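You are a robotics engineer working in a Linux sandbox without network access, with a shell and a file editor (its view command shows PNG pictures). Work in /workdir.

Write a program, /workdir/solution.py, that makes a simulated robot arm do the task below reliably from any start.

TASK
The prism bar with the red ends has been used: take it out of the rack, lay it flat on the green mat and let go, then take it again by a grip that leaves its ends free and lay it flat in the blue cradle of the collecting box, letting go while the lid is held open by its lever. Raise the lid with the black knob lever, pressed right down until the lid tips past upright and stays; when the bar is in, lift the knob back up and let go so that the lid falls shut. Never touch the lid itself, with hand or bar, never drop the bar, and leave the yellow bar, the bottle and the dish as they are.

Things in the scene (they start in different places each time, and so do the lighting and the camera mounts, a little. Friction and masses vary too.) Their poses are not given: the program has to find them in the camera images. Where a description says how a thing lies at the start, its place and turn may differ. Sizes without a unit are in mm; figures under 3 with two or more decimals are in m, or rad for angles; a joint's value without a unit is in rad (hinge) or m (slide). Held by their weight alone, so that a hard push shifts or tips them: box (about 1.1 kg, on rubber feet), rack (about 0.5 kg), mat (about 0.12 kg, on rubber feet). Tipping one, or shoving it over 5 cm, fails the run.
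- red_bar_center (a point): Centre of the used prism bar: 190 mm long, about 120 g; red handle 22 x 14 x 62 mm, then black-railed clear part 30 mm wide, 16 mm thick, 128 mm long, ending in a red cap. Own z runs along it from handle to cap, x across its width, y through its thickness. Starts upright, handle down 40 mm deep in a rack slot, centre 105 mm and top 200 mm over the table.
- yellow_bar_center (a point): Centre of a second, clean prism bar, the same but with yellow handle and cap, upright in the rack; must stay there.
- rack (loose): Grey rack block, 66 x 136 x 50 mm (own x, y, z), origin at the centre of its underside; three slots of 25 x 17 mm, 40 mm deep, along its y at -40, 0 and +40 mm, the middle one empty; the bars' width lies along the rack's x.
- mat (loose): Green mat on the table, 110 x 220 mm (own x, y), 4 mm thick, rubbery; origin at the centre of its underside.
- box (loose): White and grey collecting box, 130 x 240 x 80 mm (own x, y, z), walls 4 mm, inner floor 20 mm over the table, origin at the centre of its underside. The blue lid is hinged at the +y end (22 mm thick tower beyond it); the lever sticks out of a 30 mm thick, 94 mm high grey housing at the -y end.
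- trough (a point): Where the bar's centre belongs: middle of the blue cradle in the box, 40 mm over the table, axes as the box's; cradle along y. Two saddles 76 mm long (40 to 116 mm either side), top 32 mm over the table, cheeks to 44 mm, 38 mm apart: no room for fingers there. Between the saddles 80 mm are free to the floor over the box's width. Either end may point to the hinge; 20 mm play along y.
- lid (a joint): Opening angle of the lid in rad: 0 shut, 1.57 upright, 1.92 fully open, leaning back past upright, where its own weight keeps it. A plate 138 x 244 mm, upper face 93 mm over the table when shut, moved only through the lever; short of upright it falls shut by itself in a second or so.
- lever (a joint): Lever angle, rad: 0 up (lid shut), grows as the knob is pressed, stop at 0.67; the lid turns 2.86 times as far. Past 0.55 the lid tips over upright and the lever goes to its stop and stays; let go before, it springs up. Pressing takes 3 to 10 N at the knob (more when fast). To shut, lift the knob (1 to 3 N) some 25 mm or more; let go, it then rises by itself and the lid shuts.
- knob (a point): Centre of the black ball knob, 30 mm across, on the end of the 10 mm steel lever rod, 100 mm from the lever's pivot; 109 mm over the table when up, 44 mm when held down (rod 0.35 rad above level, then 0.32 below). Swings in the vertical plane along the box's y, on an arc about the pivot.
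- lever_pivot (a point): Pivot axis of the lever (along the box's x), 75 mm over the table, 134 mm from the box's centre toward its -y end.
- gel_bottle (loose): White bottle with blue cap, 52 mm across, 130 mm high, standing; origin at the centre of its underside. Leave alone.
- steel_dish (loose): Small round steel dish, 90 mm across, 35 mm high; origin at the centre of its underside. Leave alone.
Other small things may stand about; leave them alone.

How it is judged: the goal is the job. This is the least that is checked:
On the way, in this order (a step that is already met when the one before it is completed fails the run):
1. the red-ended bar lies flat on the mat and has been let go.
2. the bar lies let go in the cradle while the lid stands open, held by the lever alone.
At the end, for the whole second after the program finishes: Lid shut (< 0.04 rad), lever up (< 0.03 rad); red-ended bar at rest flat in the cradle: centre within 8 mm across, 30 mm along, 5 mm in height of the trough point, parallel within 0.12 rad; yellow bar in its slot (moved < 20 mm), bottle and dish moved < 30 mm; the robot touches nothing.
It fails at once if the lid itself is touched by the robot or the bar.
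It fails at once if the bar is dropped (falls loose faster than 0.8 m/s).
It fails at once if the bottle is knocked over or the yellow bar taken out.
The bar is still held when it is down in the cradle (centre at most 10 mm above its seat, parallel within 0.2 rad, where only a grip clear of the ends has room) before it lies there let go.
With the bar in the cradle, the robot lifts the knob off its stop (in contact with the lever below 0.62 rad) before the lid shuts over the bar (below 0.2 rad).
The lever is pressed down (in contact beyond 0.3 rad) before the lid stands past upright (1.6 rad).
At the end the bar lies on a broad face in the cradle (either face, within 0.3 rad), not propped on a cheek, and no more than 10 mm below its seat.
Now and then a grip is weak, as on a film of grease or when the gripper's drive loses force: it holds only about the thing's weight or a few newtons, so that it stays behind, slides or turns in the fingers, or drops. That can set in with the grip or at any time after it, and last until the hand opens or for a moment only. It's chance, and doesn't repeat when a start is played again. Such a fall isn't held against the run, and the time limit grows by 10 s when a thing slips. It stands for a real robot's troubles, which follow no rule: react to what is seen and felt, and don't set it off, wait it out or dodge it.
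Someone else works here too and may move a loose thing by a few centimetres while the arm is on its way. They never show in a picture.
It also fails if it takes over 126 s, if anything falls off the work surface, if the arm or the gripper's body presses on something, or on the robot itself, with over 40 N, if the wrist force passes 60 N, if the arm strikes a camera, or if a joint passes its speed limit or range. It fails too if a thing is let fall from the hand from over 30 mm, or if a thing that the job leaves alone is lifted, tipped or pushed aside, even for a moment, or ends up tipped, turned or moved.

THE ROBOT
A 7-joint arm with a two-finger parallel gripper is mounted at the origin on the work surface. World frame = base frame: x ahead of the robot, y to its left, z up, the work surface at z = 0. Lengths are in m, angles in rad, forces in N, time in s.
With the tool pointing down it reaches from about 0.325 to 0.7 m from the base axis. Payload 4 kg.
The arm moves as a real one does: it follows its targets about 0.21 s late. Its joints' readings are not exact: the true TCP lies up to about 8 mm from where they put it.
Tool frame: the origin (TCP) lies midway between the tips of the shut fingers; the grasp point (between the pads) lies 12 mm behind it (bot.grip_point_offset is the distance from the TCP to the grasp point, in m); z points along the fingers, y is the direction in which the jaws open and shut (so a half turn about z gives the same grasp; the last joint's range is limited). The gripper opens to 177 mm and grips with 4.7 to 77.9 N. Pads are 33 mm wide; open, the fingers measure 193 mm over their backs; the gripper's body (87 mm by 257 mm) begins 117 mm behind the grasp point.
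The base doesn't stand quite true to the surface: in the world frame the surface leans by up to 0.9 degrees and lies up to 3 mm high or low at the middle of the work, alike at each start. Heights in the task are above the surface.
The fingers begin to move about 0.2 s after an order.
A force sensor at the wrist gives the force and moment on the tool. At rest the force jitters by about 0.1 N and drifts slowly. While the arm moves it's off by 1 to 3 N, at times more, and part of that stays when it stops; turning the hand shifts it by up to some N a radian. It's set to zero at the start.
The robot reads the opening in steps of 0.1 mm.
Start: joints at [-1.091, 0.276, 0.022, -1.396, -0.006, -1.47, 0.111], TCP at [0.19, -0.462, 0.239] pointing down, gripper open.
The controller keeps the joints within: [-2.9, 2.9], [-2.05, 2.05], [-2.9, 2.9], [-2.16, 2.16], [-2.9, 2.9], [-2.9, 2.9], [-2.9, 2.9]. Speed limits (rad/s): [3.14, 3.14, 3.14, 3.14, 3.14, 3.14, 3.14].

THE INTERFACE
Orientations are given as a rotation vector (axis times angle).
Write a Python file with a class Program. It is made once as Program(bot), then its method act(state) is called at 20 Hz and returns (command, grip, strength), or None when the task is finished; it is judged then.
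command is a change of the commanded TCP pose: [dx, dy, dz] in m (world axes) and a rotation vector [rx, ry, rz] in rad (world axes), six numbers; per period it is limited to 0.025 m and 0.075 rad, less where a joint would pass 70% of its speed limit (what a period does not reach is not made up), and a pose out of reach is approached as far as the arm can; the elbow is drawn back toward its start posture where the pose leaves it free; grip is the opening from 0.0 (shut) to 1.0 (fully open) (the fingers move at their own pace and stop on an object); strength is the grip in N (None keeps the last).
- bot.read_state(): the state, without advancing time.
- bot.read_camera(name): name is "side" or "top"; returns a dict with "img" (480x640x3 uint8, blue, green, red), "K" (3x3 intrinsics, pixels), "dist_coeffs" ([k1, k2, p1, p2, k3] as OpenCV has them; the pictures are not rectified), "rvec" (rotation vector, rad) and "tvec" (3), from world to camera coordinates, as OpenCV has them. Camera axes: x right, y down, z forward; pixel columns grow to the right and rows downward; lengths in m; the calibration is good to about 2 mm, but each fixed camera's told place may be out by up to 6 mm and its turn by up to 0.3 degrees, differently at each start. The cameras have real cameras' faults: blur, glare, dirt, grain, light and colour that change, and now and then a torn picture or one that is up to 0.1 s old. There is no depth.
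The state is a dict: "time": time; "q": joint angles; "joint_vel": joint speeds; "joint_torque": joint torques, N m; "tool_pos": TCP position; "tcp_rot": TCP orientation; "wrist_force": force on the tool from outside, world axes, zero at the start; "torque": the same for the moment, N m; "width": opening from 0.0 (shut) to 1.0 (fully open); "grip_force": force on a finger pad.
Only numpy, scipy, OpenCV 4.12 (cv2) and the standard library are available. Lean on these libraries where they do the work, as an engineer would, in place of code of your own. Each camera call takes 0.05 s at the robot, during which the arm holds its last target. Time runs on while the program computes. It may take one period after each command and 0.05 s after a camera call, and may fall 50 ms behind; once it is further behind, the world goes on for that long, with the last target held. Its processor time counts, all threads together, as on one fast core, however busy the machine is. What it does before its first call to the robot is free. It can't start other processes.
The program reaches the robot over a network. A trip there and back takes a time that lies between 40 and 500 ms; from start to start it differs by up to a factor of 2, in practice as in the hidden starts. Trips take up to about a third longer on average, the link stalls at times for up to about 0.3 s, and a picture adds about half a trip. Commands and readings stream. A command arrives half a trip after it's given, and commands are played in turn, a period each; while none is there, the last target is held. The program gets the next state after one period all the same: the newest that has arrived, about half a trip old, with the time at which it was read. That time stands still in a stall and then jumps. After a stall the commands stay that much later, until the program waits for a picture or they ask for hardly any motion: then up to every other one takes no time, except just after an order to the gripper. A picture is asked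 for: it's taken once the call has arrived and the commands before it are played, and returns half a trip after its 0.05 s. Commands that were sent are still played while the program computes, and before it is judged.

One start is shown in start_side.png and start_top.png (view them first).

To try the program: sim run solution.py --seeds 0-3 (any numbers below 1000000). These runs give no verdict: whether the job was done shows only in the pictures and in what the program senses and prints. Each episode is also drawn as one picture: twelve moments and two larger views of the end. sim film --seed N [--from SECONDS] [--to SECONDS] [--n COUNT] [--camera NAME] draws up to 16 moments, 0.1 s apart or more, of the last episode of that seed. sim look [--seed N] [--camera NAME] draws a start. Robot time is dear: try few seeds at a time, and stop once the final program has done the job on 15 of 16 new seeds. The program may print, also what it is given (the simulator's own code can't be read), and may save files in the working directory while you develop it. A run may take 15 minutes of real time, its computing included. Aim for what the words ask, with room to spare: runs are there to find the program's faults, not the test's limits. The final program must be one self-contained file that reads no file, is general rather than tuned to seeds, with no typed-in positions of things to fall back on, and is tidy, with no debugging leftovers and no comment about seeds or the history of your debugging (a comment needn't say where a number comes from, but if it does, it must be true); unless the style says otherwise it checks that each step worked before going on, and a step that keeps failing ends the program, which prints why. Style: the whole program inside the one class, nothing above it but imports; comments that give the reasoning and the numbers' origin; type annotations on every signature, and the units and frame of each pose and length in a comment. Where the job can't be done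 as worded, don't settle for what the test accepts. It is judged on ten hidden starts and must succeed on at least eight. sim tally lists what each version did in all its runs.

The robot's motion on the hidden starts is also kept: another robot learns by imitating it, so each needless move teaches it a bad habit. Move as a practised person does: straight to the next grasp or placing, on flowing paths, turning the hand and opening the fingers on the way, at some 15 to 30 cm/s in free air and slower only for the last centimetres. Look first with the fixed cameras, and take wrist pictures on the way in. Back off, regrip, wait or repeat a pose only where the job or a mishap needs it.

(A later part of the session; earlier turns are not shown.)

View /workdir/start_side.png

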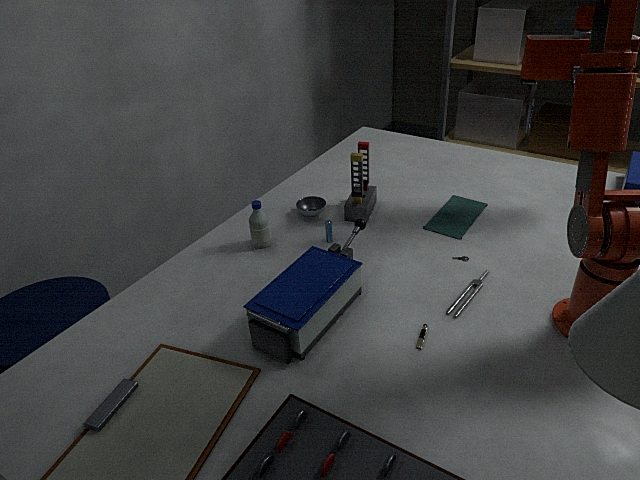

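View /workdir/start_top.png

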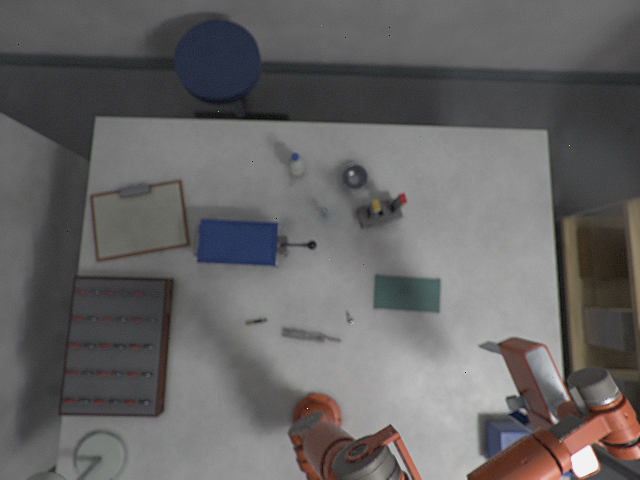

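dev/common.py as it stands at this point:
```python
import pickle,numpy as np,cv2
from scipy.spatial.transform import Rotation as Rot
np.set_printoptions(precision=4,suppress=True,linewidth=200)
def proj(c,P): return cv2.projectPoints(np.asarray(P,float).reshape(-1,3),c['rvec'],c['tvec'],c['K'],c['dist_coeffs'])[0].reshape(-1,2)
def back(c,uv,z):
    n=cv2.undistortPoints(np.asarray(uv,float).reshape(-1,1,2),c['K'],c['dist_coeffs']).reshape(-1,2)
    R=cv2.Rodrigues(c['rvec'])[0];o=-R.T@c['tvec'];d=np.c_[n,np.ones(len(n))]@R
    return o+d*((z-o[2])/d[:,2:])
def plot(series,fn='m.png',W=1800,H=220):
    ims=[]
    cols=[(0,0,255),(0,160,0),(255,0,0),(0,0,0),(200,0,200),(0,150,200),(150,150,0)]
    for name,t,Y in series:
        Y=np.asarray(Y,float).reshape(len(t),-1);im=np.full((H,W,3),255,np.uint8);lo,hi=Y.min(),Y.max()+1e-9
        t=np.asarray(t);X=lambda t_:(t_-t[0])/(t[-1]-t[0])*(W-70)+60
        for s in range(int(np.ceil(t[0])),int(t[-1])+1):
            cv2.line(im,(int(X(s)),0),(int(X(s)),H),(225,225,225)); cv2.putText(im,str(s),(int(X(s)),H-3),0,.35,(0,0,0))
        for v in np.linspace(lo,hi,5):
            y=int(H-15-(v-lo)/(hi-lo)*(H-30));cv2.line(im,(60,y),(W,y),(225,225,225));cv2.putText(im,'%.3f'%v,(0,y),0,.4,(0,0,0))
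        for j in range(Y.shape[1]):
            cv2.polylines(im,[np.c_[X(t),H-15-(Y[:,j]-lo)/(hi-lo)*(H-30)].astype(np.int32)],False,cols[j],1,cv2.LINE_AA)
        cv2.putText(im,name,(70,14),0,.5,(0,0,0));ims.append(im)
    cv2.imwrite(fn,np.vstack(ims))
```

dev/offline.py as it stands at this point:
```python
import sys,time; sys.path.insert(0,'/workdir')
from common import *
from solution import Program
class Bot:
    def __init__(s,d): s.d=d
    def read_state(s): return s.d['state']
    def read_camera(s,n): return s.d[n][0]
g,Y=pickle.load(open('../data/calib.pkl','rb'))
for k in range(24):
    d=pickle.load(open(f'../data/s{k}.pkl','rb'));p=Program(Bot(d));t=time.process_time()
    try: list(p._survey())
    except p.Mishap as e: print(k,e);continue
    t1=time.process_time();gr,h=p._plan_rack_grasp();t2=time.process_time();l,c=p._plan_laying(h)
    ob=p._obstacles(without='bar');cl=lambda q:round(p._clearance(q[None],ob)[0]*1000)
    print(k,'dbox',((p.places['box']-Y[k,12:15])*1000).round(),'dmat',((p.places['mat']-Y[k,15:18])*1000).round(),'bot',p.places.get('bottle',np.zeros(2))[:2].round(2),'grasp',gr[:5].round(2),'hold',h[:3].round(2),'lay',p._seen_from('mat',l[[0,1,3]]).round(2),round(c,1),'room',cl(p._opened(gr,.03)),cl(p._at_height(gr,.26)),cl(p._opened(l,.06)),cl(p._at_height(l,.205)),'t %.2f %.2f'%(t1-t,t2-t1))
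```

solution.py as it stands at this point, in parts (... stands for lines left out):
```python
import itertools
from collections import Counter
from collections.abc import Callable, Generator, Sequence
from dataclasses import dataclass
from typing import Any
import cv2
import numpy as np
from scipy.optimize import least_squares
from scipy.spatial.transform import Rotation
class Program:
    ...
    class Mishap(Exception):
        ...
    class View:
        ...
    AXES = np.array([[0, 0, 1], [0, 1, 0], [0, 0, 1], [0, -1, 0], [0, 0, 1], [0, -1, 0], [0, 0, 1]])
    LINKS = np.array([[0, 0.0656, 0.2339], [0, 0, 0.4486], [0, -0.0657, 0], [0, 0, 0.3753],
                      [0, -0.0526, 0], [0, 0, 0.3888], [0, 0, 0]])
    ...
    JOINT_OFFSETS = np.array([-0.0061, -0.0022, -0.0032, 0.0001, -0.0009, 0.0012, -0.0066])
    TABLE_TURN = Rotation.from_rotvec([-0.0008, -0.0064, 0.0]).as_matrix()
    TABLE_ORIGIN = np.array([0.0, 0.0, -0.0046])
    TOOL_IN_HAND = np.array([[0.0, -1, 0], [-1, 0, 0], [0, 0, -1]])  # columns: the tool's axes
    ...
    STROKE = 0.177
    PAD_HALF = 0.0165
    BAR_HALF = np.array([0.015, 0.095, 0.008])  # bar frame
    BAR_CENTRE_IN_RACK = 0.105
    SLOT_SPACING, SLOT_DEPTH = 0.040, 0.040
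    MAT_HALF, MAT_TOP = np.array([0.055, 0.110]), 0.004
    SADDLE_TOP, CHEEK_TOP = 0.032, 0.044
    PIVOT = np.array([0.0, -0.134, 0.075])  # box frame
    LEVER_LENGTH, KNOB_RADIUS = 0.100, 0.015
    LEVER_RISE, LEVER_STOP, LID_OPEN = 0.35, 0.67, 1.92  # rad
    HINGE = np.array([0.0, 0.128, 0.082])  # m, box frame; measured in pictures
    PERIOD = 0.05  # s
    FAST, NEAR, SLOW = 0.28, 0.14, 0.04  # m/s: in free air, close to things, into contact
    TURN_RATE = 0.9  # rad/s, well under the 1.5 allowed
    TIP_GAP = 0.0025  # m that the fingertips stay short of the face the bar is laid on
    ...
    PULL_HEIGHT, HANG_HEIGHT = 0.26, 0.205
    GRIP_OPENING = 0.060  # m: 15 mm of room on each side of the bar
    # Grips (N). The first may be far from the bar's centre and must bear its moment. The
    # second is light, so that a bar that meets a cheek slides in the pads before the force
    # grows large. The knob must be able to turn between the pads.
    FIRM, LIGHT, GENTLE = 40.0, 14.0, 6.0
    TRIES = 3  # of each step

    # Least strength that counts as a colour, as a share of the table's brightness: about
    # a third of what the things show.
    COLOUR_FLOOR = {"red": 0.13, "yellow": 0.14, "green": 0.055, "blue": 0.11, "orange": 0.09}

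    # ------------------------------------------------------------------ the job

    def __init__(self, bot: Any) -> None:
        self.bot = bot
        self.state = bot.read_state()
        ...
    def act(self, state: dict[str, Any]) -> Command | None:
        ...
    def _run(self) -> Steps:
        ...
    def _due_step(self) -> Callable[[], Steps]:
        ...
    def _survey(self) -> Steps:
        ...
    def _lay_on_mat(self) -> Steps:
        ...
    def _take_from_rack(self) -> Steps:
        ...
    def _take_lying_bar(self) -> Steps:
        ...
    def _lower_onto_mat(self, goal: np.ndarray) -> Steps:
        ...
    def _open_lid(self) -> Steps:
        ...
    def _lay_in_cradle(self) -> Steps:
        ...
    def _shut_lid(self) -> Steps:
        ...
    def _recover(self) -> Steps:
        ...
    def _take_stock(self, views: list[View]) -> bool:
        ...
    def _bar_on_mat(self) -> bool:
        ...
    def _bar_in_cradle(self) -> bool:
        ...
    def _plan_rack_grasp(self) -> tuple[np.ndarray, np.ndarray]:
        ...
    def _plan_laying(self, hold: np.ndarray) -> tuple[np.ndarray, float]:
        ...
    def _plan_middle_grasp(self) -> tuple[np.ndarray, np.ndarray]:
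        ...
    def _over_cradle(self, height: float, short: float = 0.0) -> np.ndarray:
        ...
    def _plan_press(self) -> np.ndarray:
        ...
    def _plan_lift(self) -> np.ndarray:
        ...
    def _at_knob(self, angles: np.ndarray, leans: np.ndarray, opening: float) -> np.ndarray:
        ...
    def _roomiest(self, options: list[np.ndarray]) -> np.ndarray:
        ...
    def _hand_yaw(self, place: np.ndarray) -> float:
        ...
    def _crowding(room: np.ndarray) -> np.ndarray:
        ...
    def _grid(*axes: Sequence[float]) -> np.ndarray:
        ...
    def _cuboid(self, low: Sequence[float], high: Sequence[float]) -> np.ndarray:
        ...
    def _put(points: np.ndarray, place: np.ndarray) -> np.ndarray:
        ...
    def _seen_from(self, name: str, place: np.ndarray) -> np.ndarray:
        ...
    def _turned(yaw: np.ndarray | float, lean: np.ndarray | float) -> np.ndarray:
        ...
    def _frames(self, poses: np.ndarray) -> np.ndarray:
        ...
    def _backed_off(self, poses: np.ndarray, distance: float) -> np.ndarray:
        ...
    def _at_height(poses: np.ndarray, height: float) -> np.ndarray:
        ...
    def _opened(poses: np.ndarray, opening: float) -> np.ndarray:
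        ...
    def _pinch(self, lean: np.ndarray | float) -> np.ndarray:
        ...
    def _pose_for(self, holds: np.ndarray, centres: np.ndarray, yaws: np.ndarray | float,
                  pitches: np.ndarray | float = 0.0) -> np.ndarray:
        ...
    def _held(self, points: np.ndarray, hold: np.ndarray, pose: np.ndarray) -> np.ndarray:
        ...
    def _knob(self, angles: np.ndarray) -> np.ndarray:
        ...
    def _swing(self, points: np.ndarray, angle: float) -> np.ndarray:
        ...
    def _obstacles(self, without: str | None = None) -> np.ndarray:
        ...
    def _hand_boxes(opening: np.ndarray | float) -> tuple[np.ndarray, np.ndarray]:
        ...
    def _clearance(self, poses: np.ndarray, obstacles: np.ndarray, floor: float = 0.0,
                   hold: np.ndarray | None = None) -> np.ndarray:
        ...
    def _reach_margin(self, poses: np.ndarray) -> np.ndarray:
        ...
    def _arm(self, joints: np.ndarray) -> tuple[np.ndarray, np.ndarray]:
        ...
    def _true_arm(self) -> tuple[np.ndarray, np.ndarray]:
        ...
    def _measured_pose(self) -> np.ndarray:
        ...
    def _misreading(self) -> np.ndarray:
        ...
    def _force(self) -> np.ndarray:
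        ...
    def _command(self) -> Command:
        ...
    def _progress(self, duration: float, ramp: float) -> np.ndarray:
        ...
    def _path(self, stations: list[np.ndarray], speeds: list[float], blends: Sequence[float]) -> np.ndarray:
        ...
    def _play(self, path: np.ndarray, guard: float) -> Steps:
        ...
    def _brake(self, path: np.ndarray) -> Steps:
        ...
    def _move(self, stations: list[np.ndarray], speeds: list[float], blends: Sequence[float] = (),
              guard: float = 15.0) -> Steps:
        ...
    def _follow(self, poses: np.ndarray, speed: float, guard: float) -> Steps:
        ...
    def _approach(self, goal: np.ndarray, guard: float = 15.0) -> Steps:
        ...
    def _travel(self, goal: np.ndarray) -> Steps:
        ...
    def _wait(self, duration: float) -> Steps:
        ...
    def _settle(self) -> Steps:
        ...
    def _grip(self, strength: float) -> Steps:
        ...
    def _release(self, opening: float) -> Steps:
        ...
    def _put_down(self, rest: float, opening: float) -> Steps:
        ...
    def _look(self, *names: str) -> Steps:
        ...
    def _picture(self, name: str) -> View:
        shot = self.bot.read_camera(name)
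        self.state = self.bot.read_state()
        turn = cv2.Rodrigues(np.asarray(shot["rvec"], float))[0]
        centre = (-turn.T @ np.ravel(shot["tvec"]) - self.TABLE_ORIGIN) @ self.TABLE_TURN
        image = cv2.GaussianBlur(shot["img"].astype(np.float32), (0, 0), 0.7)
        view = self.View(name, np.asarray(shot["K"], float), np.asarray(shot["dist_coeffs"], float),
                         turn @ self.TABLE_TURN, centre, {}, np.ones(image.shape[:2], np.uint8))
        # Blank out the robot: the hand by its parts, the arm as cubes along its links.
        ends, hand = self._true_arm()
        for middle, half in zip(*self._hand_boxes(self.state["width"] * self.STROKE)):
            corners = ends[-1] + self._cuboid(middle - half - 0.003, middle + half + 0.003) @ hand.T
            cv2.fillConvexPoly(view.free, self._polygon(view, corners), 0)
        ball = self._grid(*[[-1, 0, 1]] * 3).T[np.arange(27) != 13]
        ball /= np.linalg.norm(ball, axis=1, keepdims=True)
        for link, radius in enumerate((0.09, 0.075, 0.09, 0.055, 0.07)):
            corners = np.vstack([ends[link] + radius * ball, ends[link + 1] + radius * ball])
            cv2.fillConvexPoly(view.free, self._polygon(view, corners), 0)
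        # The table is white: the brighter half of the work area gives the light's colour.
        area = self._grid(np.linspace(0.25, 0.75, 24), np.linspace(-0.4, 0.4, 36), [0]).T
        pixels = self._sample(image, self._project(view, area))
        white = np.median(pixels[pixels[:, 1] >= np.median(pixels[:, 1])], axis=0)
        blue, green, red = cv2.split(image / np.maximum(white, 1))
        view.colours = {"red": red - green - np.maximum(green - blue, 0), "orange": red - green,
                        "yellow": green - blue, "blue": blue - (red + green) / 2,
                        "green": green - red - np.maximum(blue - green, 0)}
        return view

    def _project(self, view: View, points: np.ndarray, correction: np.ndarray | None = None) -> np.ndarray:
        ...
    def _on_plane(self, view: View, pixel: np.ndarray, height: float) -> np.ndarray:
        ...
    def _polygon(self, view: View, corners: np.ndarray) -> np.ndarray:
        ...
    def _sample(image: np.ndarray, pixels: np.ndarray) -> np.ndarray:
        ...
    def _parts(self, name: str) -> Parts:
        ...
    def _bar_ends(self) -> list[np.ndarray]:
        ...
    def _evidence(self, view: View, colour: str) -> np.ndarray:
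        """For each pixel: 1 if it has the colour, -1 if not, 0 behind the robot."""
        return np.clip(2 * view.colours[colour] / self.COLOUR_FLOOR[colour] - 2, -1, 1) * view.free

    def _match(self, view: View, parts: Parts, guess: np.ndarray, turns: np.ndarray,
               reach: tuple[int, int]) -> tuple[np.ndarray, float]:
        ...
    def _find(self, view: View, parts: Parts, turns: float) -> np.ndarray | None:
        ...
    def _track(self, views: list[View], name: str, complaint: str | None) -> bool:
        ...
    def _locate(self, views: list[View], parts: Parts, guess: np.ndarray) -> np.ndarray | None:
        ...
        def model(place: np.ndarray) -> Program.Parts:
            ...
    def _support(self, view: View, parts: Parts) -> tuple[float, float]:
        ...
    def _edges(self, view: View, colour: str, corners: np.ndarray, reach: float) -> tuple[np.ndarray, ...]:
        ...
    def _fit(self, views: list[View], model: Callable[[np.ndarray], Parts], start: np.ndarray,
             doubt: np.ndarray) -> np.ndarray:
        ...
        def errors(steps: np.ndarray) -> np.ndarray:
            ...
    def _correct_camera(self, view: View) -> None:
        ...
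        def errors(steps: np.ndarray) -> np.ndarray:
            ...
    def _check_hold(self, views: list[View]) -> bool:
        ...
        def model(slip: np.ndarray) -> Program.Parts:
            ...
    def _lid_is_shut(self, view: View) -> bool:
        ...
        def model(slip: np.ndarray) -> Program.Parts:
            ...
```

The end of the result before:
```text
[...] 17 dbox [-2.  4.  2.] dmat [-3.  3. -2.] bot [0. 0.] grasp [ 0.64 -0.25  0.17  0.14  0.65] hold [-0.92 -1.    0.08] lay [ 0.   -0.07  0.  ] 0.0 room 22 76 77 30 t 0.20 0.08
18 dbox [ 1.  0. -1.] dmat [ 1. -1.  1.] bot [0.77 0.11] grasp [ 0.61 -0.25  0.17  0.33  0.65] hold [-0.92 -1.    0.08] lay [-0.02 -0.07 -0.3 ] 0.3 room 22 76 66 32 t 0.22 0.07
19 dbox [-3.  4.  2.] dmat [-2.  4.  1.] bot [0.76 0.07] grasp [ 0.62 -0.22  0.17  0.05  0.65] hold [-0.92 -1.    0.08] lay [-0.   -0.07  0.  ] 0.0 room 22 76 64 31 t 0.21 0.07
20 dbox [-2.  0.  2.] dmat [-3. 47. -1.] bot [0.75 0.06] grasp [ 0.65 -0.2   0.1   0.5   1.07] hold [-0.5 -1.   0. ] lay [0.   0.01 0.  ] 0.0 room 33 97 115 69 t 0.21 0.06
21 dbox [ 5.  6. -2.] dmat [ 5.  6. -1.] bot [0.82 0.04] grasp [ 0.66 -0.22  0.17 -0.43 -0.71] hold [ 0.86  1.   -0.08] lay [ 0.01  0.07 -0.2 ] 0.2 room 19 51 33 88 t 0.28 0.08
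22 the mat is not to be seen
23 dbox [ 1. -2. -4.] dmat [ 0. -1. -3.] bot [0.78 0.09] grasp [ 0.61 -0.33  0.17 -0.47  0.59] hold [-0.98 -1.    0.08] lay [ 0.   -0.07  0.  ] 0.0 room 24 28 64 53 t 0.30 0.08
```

```bash
cd /workdir/dev; python3 - <<'E'
import sys; sys.path.insert(0,'/workdir')
from common import *
from solution import Program
class Bot:
    def __init__(s,d): s.d=d
    def read_state(s): return s.d['state']
    def read_camera(s,n): return s.d[n][0]
rows=[]
for k in (22,13,16,20,3,5,17):
    d=pickle.load(open(f'../data/s{k}.pkl','rb'));p=Program(Bot(d));v=p._picture('top');sl=np.s_[140:330,170:490]
    im=cv2.GaussianBlur(d['top'][0]['img'].astype(np.float32),(0,0),.7);w=np.median(im[sl].reshape(-1,3),0);B,G,R=(im/w).transpose(2,0,1)
    ms=[v.colours['green']/.055,(G-R)/.055,(G-R)/(G+.1)/.09,v.colours['blue']/.11,v.colours['red']/.13]
    rows.append(np.hstack([d['top'][0]['img'][sl]]+[cv2.applyColorMap(np.clip(m[sl]*50+50,0,255).astype(np.uint8),cv2.COLORMAP_TURBO) for m in ms]))
cv2.imwrite('../m.png',np.vstack(rows))
E
```

View /workdir/m.png

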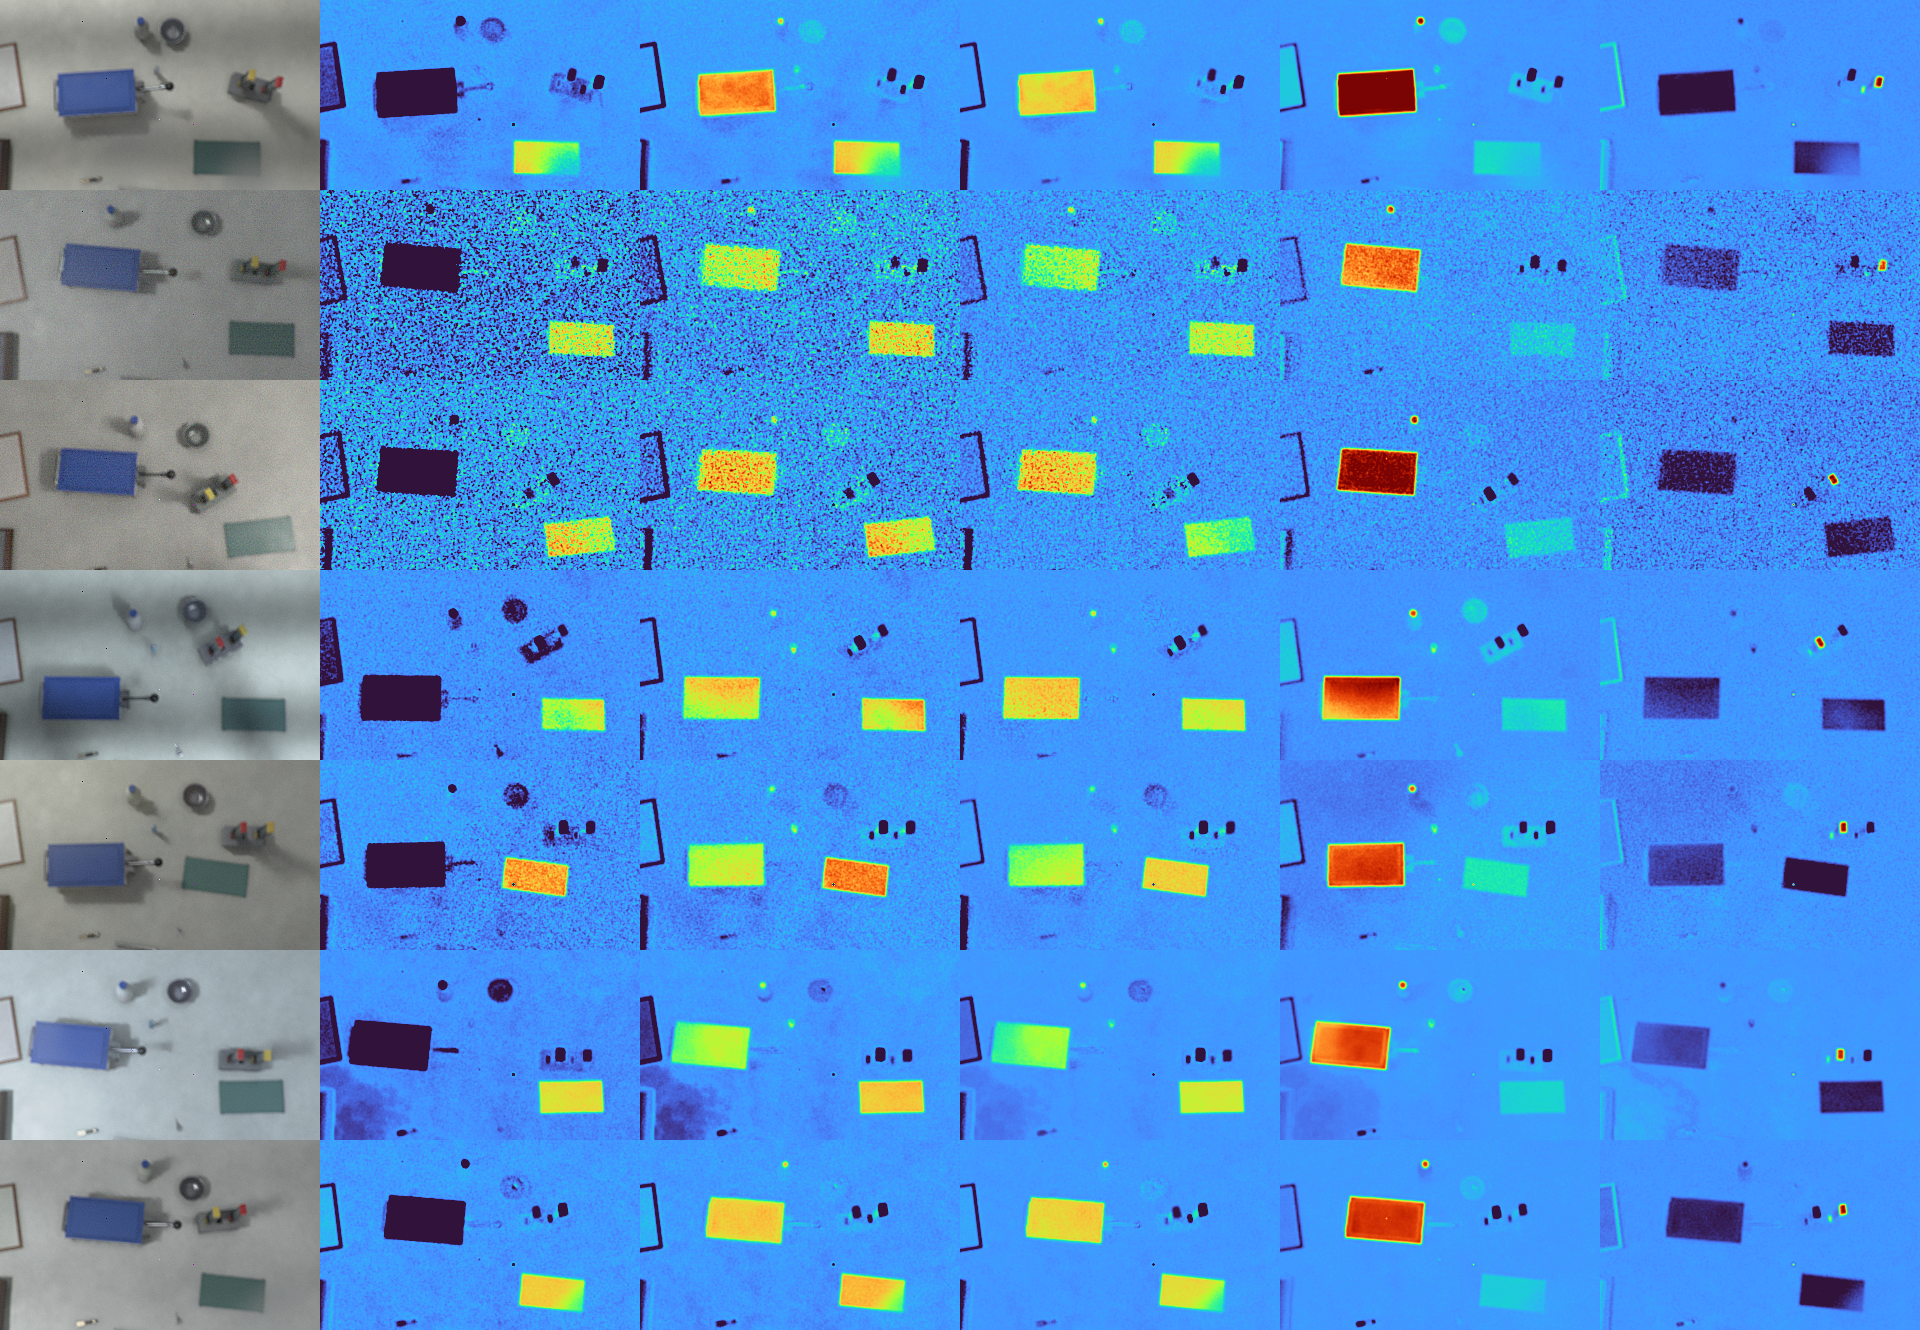

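```bash
cd /workdir; python3 - <<'E'
s=open('solution.py').read()
s=s.replace('{"red": 0.13, "yellow": 0.14, "green": 0.055, "blue": 0.11, "orange": 0.09}','{"red": 0.09, "yellow": 0.09, "green": 0.035, "blue": 0.11, "orange": 0.09}')
s=s.replace('''about
    # a third of what the things show.''','''about
    # a quarter of what the things show, as dirt on the lens can wash out two thirds.''')
s=s.replace('''"green": green - red - np.maximum(blue - green, 0)}''','''"green": cv2.GaussianBlur(green - red - np.maximum(blue - green - 0.06, 0), (0, 0), 1.0)}''')
s=s.replace("np.clip(2 * view.colours[colour] / self.COLOUR_FLOOR[colour] - 2, -1, 1)","np.clip(view.colours[colour] / self.COLOUR_FLOOR[colour] - 1, -1, 1)")
open('solution.py','w').write(s)
E
cd dev; export OPENBLAS_NUM_THREADS=1; python3 offline.py | cut -c1-75; python3 - <<'E'
import sys; sys.path.insert(0,'/workdir')
from common import *
from solution import Program
class Bot:
    def __init__(s,d): s.d=d
    def read_state(s): return s.d['state']
    def read_camera(s,n): return s.d[n][0]
class P(Program):
    def _match(s,*a): r=super()._match(*a); print(' m',r); return r
    def _support(s,*a): r=super()._support(*a); print(' s',r); return r
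for k in (3,5,22):
    print(k);d=pickle.load(open(f'../data/s{k}.pkl','rb'));p=P(Bot(d));list(p._survey())
E
```

```text
0 dbox [2. 2. 1.] dmat [ 0.  0. -4.] bot [0.74 0.09] grasp [ 0.64 -0.23  0.
1 dbox [-3.  7. -2.] dmat [-3.  8. -1.] bot [0.74 0.09] grasp [ 0.63 -0.19 
2 dbox [ 3.  2. -2.] dmat [ 2.  1. -2.] bot [0.78 0.09] grasp [ 0.67 -0.22 
3 dbox [-0. -2. -2.] dmat [ 0. -4. -0.] bot [0. 0.] grasp [ 0.64 -0.27  0.1
4 dbox [-2.  2. -3.] dmat [-5.  4. -7.] bot [0.83 0.08] grasp [ 0.56 -0.2  
5 dbox [-1.  2. -1.] dmat [-3.  1. -3.] bot [0. 0.] grasp [ 0.53 -0.26  0.1
6 dbox [-1. -1.  2.] dmat [-0. -2.  6.] bot [0.79 0.05] grasp [ 0.61 -0.2  
7 dbox [-4. -1. -0.] dmat [-3. -1. -0.] bot [0.77 0.09] grasp [ 0.49 -0.19 
8 dbox [ 1.  3. -1.] dmat [0. 2. 1.] bot [0.76 0.06] grasp [ 0.54 -0.26  0.
9 dbox [ 3. -2. -2.] dmat [ 1. -5.  0.] bot [0.8  0.11] grasp [ 0.57 -0.29 
10 dbox [-2. -1.  1.] dmat [-3. -2. -2.] bot [0.76 0.02] grasp [ 0.55 -0.39
11 dbox [-7.  1. -2.] dmat [-8.  1.  1.] bot [0.79 0.07] grasp [ 0.58 -0.34
12 dbox [-1.  1. -1.] dmat [-2.  0.  1.] bot [0.83 0.13] grasp [ 0.51 -0.24
13 dbox [ 5.  4. -3.] dmat [ 4.  2. -2.] bot [0.82 0.14] grasp [ 0.62 -0.36
14 dbox [-1.  2. -4.] dmat [-2.  1.  1.] bot [0.83 0.1 ] grasp [ 0.56 -0.2 
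15 dbox [ 1.  2. -0.] dmat [1. 1. 2.] bot [0.76 0.08] grasp [ 0.58 -0.39  0
16 dbox [-4.  2.  0.] dmat [-5. -0. -3.] bot [0.76 0.07] grasp [ 0.55 -0.21
17 dbox [-2.  4.  2.] dmat [-3.  3. -1.] bot [0. 0.] grasp [ 0.64 -0.25  0.
18 dbox [ 1.  0. -1.] dmat [ 1.  1. -2.] bot [0.77 0.11] grasp [ 0.61 -0.25
19 dbox [-3.  4.  2.] dmat [-2.  4.  2.] bot [0.76 0.07] grasp [ 0.62 -0.22
20 dbox [-2.  0.  2.] dmat [-3. 46. -7.] bot [0.75 0.06] grasp [ 0.65 -0.2 
21 dbox [ 5.  6. -2.] dmat [ 5.  4. -1.] bot [0.82 0.04] grasp [ 0.66 -0.22
22 dbox [-2.  2. -1.] dmat [-2.  1.  1.] bot [0.79 0.04] grasp [ 0.59 -0.35
23 dbox [ 1. -2. -4.] dmat [ 0. -1. -2.] bot [0.78 0.09] grasp [ 0.61 -0.33
3
 m (array([0.526 , 0.2055, 0.0292]), 0.9330572485923767)
 m (array([0.526 , 0.2055, 0.0292]), 0.9455143809318542)
 s (np.float64(1.0), np.float64(0.9829912023460411))
 m (array([ 0.5021, -0.2206, -0.1308]), 0.9234781861305237)
 m (array([ 0.5021, -0.2206, -0.0808]), 0.9292817115783691)
 s (np.float64(1.0), np.float64(0.988558352402746))
 m (array([ 0.636 , -0.3121,  0.0584]), 0.8826655745506287)
 m (array([ 0.636 , -0.3121,  0.0584]), 0.8302497863769531)
 s (np.float64(1.0), np.float64(0.9320388349514563))
 m (array([0.7694, 0.061 , 0.    ]), 0.25095218420028687)
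 m (array([0.7694, 0.061 , 0.    ]), 0.2630758285522461)
 s (np.float64(1.0), np.float64(0.6197183098591549))
5
 m (array([ 0.5764,  0.2505, -0.1308]), 0.9005984663963318)
 m (array([ 0.5764,  0.2505, -0.1308]), 0.9158923625946045)
 s (np.float64(1.0), np.float64(0.9713868613138686))
 m (array([ 0.4096, -0.3428,  0.0292]), 0.8987014293670654)
 m (array([ 0.4096, -0.3428,  0.0292]), 0.887463390827179)
 s (np.float64(1.0), np.float64(0.9510458388963062))
 m (array([ 0.53  , -0.3055, -0.1016]), 0.8553168177604675)
 m (array([ 0.53  , -0.3025, -0.0516]), 0.8490422964096069)
 s (np.float64(1.0), np.float64(0.9603960396039604))
 m (array([0.7635, 0.0845, 0.    ]), 0.34625133872032166)
 m (array([0.7635, 0.0845, 0.25  ]), 0.43826860189437866)
 s (np.float64(1.0), np.float64(0.6410256410256411))
22
 m (array([0.571 , 0.1807, 0.0292]), 0.9323093891143799)
 m (array([0.571 , 0.1807, 0.0292]), 0.9622551202774048)
 s (np.float64(1.0), np.float64(0.9942561746122918))
 m (array([ 0.3675, -0.2402,  0.0292]), 0.7576398253440857)
 m (array([ 0.3643, -0.2401, -0.0208]), 0.7269921898841858)
 s (np.float64(1.0), np.float64(0.9249786871270247))
 m (array([ 0.5949, -0.3223,  2.9384]), 0.8584371209144592)
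 m (array([ 0.5949, -0.3195,  2.8384]), 0.799170732498169)
 s (np.float64(1.0), np.float64(0.9230769230769231))
 m (array([0.7923, 0.0402, 0.    ]), 0.565472424030304)
 m (array([0.7923, 0.0402, 0.    ]), 0.5783074498176575)
 s (np.float64(1.0), np.float64(0.7125))
```

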